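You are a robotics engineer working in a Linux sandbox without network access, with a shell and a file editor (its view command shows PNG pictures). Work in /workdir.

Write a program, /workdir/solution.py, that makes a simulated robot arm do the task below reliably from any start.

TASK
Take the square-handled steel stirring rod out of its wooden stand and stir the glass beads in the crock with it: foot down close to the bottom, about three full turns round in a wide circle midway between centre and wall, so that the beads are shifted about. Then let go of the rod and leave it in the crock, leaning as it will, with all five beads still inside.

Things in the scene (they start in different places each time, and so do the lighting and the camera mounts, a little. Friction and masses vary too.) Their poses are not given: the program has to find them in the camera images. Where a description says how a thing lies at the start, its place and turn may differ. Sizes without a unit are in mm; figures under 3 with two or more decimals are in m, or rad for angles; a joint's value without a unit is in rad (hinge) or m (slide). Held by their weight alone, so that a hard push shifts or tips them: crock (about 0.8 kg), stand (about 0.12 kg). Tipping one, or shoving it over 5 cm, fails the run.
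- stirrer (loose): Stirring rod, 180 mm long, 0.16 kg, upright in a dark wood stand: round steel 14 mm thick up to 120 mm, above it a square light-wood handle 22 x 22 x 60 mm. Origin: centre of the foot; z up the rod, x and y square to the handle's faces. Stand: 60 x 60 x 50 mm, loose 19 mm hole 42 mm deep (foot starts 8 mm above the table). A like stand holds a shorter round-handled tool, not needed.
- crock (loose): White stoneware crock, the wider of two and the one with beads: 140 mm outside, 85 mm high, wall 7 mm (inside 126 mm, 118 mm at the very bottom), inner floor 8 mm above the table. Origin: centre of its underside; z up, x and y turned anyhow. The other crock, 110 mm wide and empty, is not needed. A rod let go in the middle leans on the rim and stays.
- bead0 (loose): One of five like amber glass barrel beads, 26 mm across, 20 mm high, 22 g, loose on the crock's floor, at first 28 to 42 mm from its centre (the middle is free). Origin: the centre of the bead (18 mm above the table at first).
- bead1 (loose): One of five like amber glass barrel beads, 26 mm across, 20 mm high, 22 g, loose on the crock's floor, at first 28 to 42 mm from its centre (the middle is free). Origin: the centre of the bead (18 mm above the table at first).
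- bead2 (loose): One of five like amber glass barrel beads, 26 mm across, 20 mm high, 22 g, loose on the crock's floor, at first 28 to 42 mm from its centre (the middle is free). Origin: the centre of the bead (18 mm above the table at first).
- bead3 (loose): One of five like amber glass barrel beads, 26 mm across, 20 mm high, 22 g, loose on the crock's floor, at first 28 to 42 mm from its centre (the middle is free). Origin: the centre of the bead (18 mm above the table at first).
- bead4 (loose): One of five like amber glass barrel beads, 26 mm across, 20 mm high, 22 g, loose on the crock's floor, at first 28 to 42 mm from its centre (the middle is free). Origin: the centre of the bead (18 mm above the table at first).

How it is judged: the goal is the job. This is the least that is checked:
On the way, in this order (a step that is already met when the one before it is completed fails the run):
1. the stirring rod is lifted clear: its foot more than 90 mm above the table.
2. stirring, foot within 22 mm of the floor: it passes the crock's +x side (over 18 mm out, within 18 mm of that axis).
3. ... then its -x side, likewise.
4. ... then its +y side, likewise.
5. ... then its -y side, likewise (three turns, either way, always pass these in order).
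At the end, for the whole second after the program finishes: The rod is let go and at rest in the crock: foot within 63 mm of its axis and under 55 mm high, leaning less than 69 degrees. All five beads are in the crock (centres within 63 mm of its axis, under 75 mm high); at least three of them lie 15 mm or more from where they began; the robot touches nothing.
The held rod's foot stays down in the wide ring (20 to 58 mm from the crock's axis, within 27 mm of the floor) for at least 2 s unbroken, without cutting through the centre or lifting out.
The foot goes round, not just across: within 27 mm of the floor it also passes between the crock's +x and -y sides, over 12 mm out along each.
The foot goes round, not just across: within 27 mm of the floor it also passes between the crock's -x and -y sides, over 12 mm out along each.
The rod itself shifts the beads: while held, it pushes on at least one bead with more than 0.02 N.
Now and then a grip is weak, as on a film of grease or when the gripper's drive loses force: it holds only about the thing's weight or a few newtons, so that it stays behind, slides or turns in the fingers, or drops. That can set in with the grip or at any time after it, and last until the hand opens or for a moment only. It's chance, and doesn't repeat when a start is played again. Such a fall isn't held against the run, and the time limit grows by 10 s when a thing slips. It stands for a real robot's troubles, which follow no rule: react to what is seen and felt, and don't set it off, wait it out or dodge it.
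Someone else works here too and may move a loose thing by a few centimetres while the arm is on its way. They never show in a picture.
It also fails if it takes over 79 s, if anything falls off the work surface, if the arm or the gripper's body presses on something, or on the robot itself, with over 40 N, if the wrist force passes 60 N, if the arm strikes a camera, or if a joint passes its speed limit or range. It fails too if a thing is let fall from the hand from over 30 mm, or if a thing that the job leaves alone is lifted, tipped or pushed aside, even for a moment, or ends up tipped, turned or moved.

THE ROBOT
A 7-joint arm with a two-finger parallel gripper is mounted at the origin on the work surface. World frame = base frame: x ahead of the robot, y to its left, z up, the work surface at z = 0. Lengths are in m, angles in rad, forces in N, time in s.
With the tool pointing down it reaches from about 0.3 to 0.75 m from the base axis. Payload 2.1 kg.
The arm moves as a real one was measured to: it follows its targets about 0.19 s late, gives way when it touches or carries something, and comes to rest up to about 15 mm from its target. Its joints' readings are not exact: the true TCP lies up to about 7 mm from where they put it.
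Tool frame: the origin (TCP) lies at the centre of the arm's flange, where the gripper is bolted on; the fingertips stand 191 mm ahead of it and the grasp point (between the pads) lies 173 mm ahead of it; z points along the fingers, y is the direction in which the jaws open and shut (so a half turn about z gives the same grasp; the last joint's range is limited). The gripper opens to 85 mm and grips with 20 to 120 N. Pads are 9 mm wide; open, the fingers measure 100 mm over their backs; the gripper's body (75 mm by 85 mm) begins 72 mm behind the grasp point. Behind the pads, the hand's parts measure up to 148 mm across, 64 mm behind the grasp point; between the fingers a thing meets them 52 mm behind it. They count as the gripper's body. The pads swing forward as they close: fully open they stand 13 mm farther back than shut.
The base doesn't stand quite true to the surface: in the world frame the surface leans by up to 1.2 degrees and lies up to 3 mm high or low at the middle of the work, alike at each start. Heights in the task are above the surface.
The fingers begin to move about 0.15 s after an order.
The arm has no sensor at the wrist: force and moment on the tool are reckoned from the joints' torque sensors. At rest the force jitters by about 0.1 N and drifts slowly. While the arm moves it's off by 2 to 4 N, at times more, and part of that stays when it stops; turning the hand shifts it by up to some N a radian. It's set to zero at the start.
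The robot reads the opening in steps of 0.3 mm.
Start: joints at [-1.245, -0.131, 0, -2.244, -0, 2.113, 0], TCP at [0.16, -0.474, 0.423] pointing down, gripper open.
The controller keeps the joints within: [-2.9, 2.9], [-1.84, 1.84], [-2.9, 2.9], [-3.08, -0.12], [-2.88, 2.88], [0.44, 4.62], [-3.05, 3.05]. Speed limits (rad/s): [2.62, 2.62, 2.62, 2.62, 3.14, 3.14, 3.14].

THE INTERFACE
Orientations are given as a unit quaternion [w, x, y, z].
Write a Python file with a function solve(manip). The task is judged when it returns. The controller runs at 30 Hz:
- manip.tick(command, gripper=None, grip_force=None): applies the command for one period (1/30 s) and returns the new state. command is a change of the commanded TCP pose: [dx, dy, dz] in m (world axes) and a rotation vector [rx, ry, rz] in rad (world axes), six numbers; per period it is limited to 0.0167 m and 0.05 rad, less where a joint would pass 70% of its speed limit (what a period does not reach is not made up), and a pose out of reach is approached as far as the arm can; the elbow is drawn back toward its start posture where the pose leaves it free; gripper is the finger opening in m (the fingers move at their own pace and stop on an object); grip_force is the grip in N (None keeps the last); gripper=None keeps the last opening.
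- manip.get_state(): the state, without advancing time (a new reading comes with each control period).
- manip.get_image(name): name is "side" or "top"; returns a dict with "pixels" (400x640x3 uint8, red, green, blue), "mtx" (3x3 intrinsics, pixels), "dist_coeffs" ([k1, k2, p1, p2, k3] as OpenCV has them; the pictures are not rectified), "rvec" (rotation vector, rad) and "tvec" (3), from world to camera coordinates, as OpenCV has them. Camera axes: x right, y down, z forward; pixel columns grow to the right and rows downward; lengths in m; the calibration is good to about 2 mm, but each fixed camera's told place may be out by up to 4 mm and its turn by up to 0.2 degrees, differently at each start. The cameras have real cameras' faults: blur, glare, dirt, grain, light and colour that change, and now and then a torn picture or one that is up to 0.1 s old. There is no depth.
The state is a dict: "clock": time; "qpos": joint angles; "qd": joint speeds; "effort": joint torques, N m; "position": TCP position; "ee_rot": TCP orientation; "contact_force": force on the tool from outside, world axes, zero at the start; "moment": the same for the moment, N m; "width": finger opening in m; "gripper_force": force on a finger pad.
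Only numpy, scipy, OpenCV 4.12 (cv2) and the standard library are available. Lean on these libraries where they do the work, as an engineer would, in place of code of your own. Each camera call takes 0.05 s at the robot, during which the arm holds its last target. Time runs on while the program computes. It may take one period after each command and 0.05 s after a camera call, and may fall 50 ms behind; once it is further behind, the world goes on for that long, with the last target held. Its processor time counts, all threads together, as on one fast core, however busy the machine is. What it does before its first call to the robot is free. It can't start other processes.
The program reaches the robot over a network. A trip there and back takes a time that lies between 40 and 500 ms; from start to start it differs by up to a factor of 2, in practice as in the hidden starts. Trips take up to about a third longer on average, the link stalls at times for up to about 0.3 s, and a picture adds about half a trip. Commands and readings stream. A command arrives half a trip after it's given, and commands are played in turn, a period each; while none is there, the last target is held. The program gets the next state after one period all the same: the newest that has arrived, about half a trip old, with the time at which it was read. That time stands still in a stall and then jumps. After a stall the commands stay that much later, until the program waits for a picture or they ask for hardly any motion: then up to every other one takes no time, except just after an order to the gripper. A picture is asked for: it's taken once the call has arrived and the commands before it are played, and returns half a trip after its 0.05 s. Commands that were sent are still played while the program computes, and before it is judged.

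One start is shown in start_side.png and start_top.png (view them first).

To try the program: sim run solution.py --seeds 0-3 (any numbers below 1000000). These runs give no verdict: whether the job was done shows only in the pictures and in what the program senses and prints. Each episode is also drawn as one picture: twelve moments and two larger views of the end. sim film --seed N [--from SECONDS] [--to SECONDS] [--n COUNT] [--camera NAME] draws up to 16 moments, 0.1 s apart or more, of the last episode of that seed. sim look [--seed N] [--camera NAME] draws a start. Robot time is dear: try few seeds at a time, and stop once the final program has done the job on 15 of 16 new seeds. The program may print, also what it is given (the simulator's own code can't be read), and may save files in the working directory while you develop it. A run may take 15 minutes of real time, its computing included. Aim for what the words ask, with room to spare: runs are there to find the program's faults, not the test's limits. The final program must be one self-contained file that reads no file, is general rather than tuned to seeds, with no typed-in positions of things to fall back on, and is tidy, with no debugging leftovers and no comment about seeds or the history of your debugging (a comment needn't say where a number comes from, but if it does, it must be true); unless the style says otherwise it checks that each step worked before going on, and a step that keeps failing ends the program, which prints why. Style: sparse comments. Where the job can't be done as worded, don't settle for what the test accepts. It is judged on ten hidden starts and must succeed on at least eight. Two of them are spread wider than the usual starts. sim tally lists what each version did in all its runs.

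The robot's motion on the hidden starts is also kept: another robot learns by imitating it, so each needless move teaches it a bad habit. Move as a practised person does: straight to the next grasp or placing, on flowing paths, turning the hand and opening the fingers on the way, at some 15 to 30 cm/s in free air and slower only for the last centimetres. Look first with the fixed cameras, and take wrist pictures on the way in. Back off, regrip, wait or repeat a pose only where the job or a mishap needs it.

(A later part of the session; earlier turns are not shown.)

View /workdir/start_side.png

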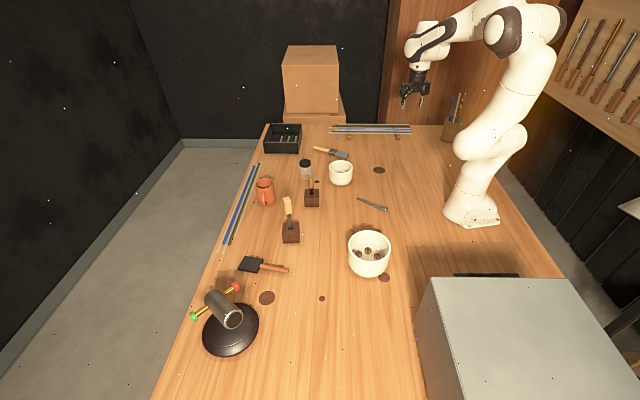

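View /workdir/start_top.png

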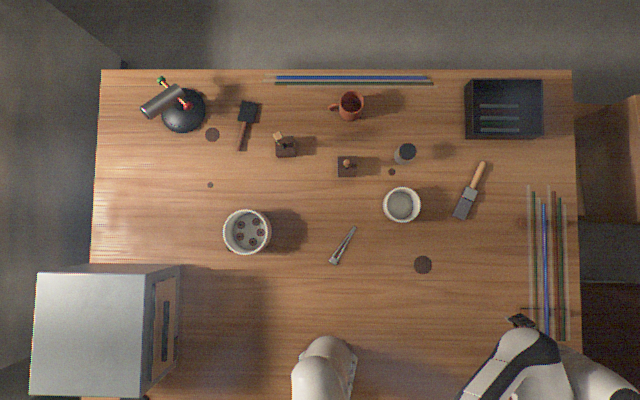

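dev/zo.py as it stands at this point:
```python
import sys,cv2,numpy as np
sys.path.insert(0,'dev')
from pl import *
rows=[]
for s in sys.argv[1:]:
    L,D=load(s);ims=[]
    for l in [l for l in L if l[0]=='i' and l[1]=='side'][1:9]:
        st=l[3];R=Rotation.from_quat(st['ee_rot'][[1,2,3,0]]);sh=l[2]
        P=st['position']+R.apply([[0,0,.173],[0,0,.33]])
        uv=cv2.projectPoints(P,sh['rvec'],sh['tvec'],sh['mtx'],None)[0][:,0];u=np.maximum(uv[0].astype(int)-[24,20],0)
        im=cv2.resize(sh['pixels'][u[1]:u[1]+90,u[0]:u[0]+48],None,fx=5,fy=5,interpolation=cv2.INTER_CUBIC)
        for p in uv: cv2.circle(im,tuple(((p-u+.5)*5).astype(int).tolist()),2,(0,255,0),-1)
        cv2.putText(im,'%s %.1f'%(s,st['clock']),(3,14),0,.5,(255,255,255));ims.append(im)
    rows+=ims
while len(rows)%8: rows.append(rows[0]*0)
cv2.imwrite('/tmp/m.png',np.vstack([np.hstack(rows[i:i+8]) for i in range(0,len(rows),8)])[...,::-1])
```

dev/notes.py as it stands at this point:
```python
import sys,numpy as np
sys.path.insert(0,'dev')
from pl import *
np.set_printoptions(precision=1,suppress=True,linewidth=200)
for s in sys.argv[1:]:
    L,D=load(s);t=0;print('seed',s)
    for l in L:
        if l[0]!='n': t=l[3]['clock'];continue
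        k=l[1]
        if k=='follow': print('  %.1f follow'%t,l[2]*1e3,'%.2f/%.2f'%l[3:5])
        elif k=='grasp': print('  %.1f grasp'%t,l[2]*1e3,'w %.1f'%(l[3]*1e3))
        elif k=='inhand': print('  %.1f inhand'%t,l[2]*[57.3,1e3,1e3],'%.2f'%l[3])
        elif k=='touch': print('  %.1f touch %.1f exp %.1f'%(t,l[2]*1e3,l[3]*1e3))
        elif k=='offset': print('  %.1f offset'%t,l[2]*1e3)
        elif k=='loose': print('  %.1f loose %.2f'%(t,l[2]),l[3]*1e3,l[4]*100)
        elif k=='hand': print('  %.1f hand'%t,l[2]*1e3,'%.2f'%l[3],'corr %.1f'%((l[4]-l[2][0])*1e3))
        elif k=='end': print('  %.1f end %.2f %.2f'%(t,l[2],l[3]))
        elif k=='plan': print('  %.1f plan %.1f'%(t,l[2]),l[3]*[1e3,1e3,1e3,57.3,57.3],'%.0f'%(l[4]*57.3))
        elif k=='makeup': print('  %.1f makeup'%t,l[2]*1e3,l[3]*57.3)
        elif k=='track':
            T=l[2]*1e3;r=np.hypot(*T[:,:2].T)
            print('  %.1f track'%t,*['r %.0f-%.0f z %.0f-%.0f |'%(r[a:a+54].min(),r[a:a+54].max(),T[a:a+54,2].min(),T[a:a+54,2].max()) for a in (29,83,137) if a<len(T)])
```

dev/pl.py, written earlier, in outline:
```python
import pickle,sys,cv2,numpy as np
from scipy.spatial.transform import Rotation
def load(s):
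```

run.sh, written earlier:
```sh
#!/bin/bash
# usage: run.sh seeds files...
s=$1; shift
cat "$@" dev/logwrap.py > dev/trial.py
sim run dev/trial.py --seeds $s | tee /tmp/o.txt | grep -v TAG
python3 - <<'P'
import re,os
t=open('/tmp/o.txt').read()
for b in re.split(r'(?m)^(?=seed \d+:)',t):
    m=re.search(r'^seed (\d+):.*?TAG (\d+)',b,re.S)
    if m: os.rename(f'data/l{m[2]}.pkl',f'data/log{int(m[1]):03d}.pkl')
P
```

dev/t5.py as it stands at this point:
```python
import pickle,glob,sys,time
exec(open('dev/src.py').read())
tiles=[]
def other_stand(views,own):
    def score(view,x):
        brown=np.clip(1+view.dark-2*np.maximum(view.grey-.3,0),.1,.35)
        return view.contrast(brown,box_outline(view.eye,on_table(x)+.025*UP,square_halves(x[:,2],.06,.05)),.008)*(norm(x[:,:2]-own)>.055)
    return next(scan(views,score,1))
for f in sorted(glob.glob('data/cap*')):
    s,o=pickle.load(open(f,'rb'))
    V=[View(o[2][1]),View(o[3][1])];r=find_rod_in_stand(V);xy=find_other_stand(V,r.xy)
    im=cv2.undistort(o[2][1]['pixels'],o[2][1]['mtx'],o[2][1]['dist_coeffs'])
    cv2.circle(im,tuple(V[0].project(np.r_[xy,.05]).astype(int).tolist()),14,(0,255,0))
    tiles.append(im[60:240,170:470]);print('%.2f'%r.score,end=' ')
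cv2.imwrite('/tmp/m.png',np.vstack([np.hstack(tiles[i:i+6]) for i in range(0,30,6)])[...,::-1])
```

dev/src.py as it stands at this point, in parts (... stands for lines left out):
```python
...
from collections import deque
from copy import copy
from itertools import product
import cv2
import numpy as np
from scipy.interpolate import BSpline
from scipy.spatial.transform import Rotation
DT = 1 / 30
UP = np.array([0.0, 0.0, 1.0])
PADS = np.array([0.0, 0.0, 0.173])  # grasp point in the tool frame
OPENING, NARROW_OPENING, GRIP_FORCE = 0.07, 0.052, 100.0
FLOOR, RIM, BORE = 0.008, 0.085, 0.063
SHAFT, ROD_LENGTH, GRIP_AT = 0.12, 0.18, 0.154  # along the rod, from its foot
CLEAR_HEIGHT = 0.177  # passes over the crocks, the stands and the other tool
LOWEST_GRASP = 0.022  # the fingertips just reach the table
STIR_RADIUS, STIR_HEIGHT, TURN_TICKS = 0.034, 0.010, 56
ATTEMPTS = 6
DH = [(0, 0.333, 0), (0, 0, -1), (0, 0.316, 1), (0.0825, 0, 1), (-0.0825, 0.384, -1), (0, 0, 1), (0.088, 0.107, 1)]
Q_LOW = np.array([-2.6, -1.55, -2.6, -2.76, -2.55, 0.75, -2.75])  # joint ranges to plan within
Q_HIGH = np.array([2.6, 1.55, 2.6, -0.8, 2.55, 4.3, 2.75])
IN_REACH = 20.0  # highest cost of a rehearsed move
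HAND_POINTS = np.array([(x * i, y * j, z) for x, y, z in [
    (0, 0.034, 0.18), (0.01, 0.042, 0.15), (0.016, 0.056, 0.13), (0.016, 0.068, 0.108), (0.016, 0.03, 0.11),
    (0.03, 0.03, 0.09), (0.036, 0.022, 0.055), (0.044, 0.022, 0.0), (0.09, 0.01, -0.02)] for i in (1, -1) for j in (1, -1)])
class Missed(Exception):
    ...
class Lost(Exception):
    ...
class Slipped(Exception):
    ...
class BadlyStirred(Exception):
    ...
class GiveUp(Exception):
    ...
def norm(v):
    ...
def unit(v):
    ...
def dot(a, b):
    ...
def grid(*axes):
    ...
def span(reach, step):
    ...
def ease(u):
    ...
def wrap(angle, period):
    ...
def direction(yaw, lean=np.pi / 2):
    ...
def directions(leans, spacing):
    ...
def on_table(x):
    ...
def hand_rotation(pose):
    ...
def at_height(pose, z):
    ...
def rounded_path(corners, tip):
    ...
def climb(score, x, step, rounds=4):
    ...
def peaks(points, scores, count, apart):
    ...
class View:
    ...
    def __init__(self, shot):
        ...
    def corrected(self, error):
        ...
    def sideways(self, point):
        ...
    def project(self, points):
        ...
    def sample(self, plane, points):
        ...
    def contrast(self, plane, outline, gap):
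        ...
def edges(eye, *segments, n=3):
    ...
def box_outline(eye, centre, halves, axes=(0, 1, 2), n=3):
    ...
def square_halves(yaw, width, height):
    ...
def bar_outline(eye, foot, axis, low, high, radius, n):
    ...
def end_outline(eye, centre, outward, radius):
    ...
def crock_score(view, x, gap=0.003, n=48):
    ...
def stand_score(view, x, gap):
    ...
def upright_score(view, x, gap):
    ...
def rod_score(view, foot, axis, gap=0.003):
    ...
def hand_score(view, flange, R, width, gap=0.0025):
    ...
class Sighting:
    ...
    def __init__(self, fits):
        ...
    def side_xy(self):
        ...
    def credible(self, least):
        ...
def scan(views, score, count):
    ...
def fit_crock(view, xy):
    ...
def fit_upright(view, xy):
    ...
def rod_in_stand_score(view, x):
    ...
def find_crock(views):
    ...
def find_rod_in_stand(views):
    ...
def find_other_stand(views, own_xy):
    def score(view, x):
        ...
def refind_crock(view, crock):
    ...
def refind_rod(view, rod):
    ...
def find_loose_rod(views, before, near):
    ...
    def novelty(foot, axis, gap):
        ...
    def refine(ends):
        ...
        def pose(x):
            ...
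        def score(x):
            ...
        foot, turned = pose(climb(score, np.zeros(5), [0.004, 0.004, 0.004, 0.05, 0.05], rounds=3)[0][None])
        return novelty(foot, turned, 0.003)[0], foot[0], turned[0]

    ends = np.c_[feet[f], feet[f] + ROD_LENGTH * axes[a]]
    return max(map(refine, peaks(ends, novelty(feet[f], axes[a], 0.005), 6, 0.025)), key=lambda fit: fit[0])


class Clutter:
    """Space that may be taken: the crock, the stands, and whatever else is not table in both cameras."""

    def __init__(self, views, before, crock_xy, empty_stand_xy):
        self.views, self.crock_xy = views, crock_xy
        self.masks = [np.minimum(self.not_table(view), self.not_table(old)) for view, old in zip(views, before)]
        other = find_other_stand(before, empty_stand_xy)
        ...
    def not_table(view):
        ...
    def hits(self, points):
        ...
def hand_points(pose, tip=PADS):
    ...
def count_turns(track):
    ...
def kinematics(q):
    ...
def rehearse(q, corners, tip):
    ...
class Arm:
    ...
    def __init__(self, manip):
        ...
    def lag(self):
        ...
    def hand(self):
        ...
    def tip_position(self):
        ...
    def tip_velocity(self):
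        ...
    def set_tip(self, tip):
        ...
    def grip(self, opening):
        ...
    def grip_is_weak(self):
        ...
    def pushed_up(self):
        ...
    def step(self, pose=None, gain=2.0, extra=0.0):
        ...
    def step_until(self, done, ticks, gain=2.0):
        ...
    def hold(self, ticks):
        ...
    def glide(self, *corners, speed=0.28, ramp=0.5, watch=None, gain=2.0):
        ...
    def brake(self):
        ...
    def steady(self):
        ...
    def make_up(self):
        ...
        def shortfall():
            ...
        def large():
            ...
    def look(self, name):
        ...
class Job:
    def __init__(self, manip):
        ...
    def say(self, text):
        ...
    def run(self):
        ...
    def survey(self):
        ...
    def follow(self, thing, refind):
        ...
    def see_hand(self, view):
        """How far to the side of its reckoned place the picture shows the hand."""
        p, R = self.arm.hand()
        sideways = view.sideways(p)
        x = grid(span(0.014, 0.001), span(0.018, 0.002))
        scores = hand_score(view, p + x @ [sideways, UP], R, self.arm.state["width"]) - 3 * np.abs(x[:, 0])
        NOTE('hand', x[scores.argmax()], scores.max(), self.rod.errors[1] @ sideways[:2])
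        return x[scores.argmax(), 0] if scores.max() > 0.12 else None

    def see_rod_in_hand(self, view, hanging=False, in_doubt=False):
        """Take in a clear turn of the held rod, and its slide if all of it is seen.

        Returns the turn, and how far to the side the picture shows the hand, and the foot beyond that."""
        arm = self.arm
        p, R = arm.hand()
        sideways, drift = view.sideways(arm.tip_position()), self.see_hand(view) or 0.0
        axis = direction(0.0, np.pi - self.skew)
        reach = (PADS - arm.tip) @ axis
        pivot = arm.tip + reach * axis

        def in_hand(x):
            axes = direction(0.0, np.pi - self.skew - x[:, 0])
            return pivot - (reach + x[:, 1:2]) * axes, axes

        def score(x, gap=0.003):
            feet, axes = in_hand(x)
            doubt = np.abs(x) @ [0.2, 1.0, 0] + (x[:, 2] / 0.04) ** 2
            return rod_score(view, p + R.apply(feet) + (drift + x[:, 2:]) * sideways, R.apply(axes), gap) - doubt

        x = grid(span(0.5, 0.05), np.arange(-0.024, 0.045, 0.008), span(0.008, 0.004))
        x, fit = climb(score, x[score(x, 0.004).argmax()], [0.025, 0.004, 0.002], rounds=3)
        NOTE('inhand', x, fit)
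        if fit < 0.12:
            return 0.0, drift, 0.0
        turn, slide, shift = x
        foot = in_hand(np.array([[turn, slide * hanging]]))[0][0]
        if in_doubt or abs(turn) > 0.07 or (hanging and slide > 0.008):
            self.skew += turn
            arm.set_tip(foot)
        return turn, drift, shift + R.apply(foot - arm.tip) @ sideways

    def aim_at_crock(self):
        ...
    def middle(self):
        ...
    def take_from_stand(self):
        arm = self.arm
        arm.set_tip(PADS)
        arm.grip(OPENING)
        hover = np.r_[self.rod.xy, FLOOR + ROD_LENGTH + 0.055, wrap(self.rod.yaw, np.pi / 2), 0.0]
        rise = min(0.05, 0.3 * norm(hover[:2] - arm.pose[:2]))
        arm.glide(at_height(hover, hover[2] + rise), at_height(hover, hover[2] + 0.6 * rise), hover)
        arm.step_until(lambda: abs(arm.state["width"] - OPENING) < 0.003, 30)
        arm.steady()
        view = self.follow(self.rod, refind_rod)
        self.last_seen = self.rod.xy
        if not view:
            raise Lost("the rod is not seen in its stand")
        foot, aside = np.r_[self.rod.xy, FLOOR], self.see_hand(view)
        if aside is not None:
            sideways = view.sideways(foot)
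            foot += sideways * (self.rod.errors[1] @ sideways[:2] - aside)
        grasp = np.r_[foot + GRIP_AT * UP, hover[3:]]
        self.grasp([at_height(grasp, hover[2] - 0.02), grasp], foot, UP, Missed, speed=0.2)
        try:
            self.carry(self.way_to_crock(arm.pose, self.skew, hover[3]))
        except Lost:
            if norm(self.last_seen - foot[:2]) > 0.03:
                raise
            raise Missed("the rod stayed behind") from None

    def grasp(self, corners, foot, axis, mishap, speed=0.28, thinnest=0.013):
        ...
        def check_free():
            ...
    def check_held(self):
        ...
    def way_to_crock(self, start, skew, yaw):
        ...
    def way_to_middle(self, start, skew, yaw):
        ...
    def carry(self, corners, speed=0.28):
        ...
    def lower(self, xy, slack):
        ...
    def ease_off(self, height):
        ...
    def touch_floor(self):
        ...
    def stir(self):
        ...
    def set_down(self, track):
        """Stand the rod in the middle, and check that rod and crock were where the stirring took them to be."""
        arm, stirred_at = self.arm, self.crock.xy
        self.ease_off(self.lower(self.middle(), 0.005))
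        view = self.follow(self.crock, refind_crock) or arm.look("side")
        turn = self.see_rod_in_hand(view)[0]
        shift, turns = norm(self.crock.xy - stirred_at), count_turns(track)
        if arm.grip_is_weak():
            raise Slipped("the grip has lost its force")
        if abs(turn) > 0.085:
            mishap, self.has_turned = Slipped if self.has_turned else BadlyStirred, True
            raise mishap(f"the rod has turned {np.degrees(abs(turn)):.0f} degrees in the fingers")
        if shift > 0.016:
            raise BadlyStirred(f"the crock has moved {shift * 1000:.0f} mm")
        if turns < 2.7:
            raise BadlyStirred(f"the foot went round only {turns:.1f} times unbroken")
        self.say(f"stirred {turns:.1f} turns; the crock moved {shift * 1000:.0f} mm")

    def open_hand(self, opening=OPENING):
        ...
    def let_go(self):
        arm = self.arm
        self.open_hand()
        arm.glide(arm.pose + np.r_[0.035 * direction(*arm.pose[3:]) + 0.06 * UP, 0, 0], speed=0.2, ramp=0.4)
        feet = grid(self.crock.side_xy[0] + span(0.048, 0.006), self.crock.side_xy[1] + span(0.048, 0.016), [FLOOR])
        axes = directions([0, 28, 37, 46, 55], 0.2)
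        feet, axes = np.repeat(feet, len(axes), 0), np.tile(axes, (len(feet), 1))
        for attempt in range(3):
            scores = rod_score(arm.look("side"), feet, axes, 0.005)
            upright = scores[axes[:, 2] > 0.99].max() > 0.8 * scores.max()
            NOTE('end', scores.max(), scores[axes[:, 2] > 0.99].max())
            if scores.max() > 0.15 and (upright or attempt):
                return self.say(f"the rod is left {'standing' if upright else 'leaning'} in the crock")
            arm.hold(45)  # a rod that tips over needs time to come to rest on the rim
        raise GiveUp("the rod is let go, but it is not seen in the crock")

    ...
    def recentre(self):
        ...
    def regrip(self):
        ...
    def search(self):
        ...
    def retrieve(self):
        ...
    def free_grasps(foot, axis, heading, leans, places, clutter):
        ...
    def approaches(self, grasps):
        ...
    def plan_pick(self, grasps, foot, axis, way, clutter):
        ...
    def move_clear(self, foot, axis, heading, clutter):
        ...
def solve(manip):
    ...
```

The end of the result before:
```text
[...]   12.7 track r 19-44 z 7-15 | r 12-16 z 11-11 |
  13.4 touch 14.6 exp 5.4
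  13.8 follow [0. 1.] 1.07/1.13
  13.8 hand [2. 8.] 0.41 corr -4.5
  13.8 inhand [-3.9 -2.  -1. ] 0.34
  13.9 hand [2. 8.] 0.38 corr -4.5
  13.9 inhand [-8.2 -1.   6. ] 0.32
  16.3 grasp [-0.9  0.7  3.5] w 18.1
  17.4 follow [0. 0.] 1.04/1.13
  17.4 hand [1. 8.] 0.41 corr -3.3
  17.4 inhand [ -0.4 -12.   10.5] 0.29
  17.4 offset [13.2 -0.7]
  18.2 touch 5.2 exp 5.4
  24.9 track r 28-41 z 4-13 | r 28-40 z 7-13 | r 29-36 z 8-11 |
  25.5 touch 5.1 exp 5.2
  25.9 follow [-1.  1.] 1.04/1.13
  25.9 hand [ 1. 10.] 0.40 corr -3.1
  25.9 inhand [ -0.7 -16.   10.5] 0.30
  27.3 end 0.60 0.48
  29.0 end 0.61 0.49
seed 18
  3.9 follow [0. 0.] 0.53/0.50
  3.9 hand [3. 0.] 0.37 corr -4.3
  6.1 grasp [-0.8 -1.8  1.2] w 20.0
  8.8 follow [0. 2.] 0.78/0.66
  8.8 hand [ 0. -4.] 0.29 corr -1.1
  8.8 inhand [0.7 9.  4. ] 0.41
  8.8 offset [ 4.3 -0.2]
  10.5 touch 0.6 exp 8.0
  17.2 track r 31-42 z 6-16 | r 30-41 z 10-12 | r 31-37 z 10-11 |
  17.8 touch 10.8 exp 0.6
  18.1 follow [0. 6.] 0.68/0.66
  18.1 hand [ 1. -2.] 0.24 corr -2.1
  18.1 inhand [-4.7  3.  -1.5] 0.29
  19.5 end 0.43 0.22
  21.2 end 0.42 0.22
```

```bash
cd /workdir; python3 dev/zo.py 17 18 16
```

View /tmp/m.png

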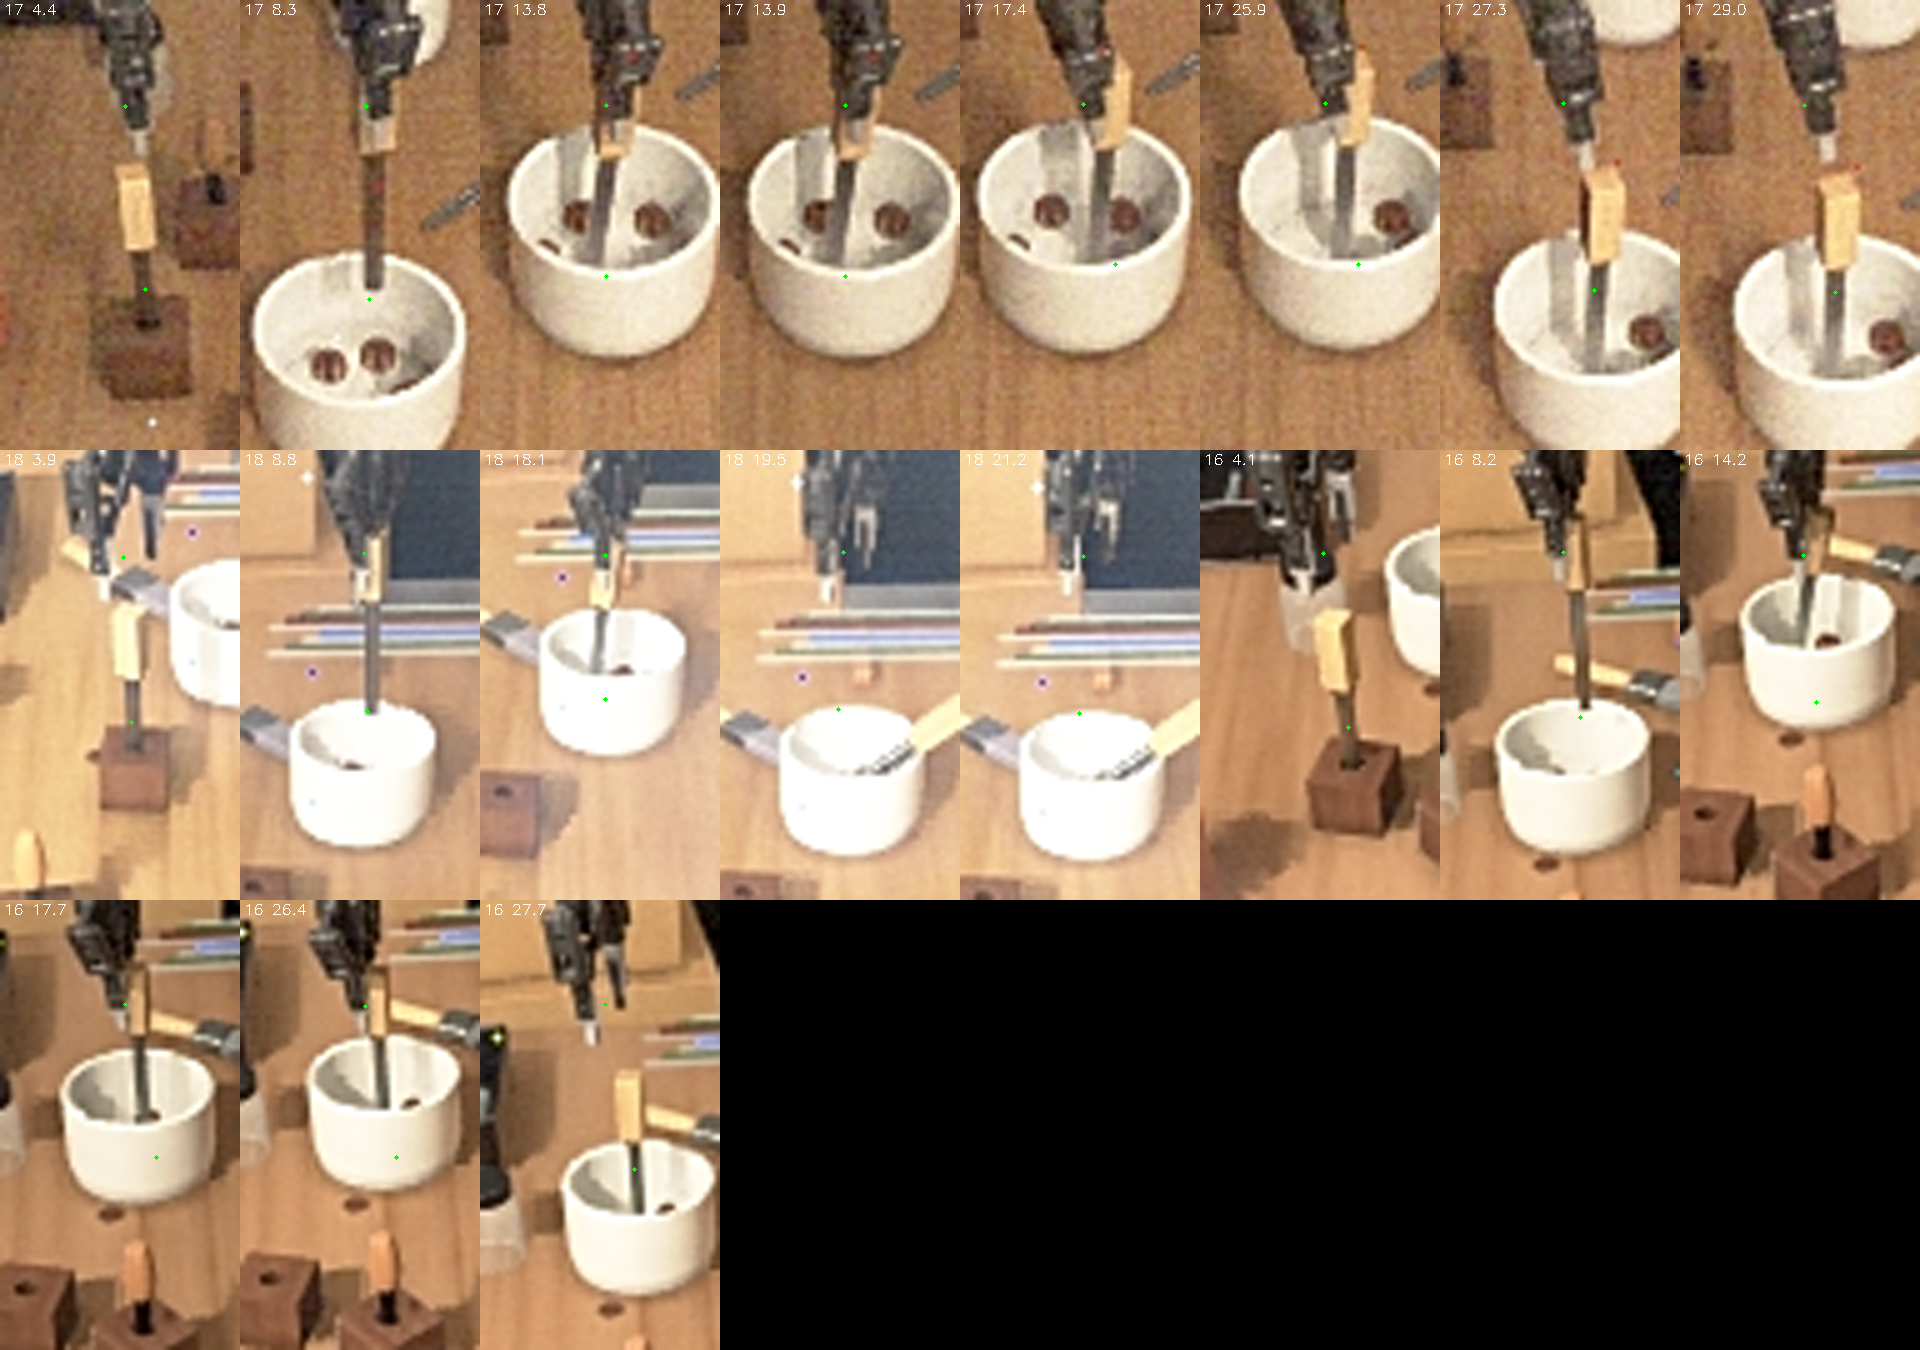

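```bash
cd /workdir; python3 - <<'E'
s=open('dev/src.py').read()
def rep(a,b,n=1):
    global s
    assert s.count(a)==n,a
    s=s.replace(a,b)
def between(a,b,new):
    global s
    i=s.index(a);j=s.index(b,i);s=s[:i]+new+s[j:]
rep('"""How far to the side of its reckoned place the picture shows the hand."""','"""How far to the side of and above its reckoned place the picture shows the hand."""')
rep("        return x[scores.argmax(), 0] if scores.max() > 0.12 else None","        return x[scores.argmax()] if scores.max() > 0.12 else None")
rep('''foot, aside = np.r_[self.rod.xy, FLOOR], self.see_hand(view)
        if aside is not None:''','''foot, drift = np.r_[self.rod.xy, FLOOR], self.see_hand(view)
        if drift is not None:''')
rep("@ sideways[:2] - aside)","@ sideways[:2] - drift[0])")
rep('''        sideways, drift = view.sideways(arm.tip_position()), self.see_hand(view) or 0.0
''','''        sideways, seen = view.sideways(arm.tip_position()), self.see_hand(view)
        drift, rise = (0.0, 0.0) if seen is None else seen
''')
rep("p + R.apply(feet) + (drift + x[:, 2:]) * sideways","p + rise * UP + R.apply(feet) + (drift + x[:, 2:]) * sideways")
rep("(hanging and slide > 0.008)","(hanging and slide > 0.009)")
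rep('''        self.ease_off(self.lower(self.middle(), 0.005))
''','''        height = self.lower(self.middle(), 0.005)
        has_slid = abs(height - self.floor) > 0.003
        self.floor = height
        self.ease_off(height)
''')
rep("turn = self.see_rod_in_hand(view)[0]","turn = self.see_rod_in_hand(view, in_doubt=has_slid)[0]")
rep("if abs(turn) > 0.085:","if abs(turn) > (0.055 if has_slid else 0.09):")
between("        feet = grid(self.crock.side_xy[0] + span(0.048","        raise GiveUp(\"the rod is let go",'''        for attempt in range(3):
            standing, leaning = rate_rod_in_crock(arm.look("side"), self.crock.side_xy)
            NOTE('end', leaning, standing)
            upright = standing > 0.85 * leaning
            if max(standing, leaning) > 0.15 and (upright or attempt):
                return self.say(f"the rod is left {'standing' if upright else 'leaning'} in the crock")
            arm.hold(45)  # a rod that tips over needs time to come to rest on the rim
''')
rep('''class Clutter:''','''def rate_rod_in_crock(view, xy):
    """The best scores of a rod standing in the crock and of one leaning on its rim."""
    def best(reach, steps, axes):
        feet = grid(xy[0] + span(reach, steps[0]), xy[1] + span(reach, steps[1]), [FLOOR])
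        return rod_score(view, np.repeat(feet, len(axes), 0), np.tile(axes, (len(feet), 1)), 0.005).max()

    return best(0.024, (0.003, 0.006), directions([0, 3], 0.1)), best(0.048, (0.008, 0.024), directions([30, 42, 54], 0.2))


class Clutter:''')
open('dev/src.py','w').write(s)
E
dev/run.sh 100-105 dev/src.py dev/after.py | grep -v -e printed -e drawn;  python3 dev/notes.py $(seq 100 105)
cat > dev/aft.py <<'E'
import sys;sys.path.insert(0,'dev')
from pl import load
exec(open('dev/src.py').read())
np.set_printoptions(precision=1,suppress=True,linewidth=220)
tiles=[]
for s in sys.argv[1:]:
    L,D=load(s);I=[l[2] for l in L if l[0]=='i'];c=find_crock([View(x) for x in I[:2]])
    k=[i for i,l in enumerate(L) if l[0]=='n' and l[1]=='after'][0];A=[l[2] for l in L[k:] if l[0]=='i']
    v=View(A[0]);u=v.project(np.r_[c.side_xy,.15]).astype(int)
    crop=lambda a:cv2.cvtColor(a['pixels'][u[1]-12:u[1]+14,u[0]-12:u[0]+12],cv2.COLOR_RGB2GRAY).astype(np.float32)
    sh=[]
    for a in A[1:8]:
        try: sh.append(cv2.findTransformECC(crop(A[0]),crop(a),np.eye(2,3,dtype=np.float32),cv2.MOTION_TRANSLATION)[1][:,2]*3)
        except Exception: sh.append([99,99])
    print(s,'handle motion mm',np.array(sh).T.round(2).tolist())
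    row=[]
    for a in (I[0],A[-1]):
        u=View(a).project(np.r_[c.xy,.04]).astype(int)-32;im=cv2.undistort(a['pixels'],a['mtx'],a['dist_coeffs'])
        row.append(cv2.resize(im[u[1]:u[1]+64,u[0]:u[0]+64],None,fx=5,fy=5,interpolation=cv2.INTER_CUBIC))
    tiles.append(np.hstack(row))
while len(tiles)%3: tiles.append(tiles[0]*0)
cv2.imwrite('/tmp/m.png',np.vstack([np.hstack(tiles[i:i+3]) for i in range(0,len(tiles),3)])[...,::-1])
E
python3 dev/aft.py $(seq 100 105)
```

View /tmp/m.png

```text
seed 100: ran (22.99 s, 0.17 s of it while the program computed)
  peaks (forces smoothed over 0.04 s; joint_speed as a share of its limit): {'wrist_N': 6.53, 'joint_speed': 0.31}
      0.2 s  rod at [0.634 0.087], crock at [0.452 0.332]
     17.7 s  stirred 3.2 turns; the crock moved 2 mm
     19.0 s  the rod is left standing in the crock
seed 101: ran (22.29 s, 0.22 s of it while the program computed)
  peaks (forces smoothed over 0.04 s; joint_speed as a share of its limit): {'wrist_N': 7.21, 'joint_speed': 0.36}
      0.2 s  rod at [ 0.597 -0.118], crock at [ 0.407 -0.252]
     16.9 s  stirred 3.1 turns; the crock moved 5 mm
     18.3 s  the rod is left standing in the crock
seed 102: ran (5.58 s, 0.67 s of it while the program computed)
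  peaks (forces smoothed over 0.04 s; joint_speed as a share of its limit): {'wrist_N': 2.08, 'joint_speed': 0.27}
    Gave up: the rod or the crock cannot be found in the pictures
seed 103: ran (23.03 s, 0.17 s of it while the program computed)
  peaks (forces smoothed over 0.04 s; joint_speed as a share of its limit): {'wrist_N': 7.12, 'joint_speed': 0.36}
      0.3 s  rod at [ 0.553 -0.003], crock at [ 0.411 -0.249]
     17.3 s  stirred 3.1 turns; the crock moved 6 mm
     18.6 s  the rod is left standing in the crock
seed 104: ran (23.28 s, 0.21 s of it while the program computed)
  peaks (forces smoothed over 0.04 s; joint_speed as a share of its limit): {'wrist_N': 6.6, 'joint_speed': 0.27}
      0.3 s  rod at [0.561 0.124], crock at [0.454 0.227]
     17.3 s  stirred 3.2 turns; the crock moved 7 mm
     18.7 s  the rod is left standing in the crock
seed 105: ran (24.24 s, 0.19 s of it while the program computed)
  peaks (forces smoothed over 0.04 s; joint_speed as a share of its limit): {'wrist_N': 9.43, 'joint_speed': 0.41}
      0.2 s  rod at [ 0.711 -0.06 ], crock at [0.59  0.298]
     18.7 s  stirred 3.1 turns; the crock moved 4 mm
     20.0 s  the rod is left standing in the crock
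6 run
seed 100
  4.2 follow [0.  0.5] 0.72/0.74
  4.2 hand [0. 2.] 0.40 corr -1.4
  5.7 grasp [-2.3 -0.9 -0.7] w 20.0
  8.4 follow [0. 0.] 1.12/1.11
  8.4 hand [0. 6.] 0.41 corr -0.6
  8.4 inhand [-2.9  0.   2. ] 0.40
  8.4 offset [-4.1  0.6]
  10.0 touch 4.5 exp 8.0
  16.7 track r 28-41 z 5-15 | r 30-39 z 8-13 | r 31-38 z 8-11 |
  17.4 touch 4.5 exp 4.5
  17.7 follow [ 0.5 -1.5] 1.05/1.11
  17.7 hand [0. 6.] 0.35 corr -0.6
  17.7 inhand [-0.7  3.  -2.5] 0.32
  19.0 end 0.48 0.49
seed 101
  3.7 follow [0.  0.5] 0.66/0.66
  3.7 hand [4. 6.] 0.42 corr -4.0
  5.3 grasp [-2.4 -2.1 -0.6] w 20.0
  7.8 follow [0. 0.] 0.84/0.89
  7.8 hand [2. 6.] 0.11 corr -3.5
  7.8 inhand [-1.1 -4.   5. ] 0.49
  7.8 offset [ 2.1 -0.3]
  9.3 touch 8.5 exp 8.0
  16.0 track r 26-42 z 2-13 | r 29-37 z 5-12 | r 32-36 z 8-12 |
  16.6 touch 8.5 exp 8.5
  16.9 follow [-1.5  4.5] 0.86/0.89
  16.9 hand [0. 6.] 0.24 corr -1.5
  16.9 inhand [-2.5  8.   7. ] 0.28
  18.3 end 0.63 0.64
100 handle motion mm [[0.07000000029802322, -0.6100000143051147, 0.10999999940395355, 0.05000000074505806, -0.6399999856948853, 0.20000000298023224, 0.09000000357627869], [-0.2199999988079071, 0.10999999940395355, 0.12999999523162842, -0.4000000059604645, 0.38999998569488525, 0.0, -0.20000000298023224]]
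101 handle motion mm [[0.3700000047683716, 0.4300000071525574, 0.17000000178813934, 0.7699999809265137, -0.019999999552965164, 0.5699999928474426, 0.019999999552965164], [0.05000000074505806, 0.05000000074505806, -0.07999999821186066, -0.019999999552965164, -0.05000000074505806, 0.009999999776482582, -0.029999999329447746]]
Traceback (most recent call last):
  File "/workdir/dev/notes.py", line 6, in <module>
    L,D=load(s);t=0;print('seed',s)
        ~~~~^^^
  File "/workdir/dev/pl.py", line 5, in load
    D={k:np.array([l[3][k] for l in T]) for k in T[0][3]}
                                                 ~^^^
IndexError: list index out of range
Traceback (most recent call last):
  File "/workdir/dev/aft.py", line 7, in <module>
    L,D=load(s);I=[l[2] for l in L if l[0]=='i'];c=find_crock([View(x) for x in I[:2]])
        ~~~~^^^
  File "/workdir/dev/pl.py", line 5, in load
    D={k:np.array([l[3][k] for l in T]) for k in T[0][3]}
                                                 ~^^^
IndexError: list index out of range
```

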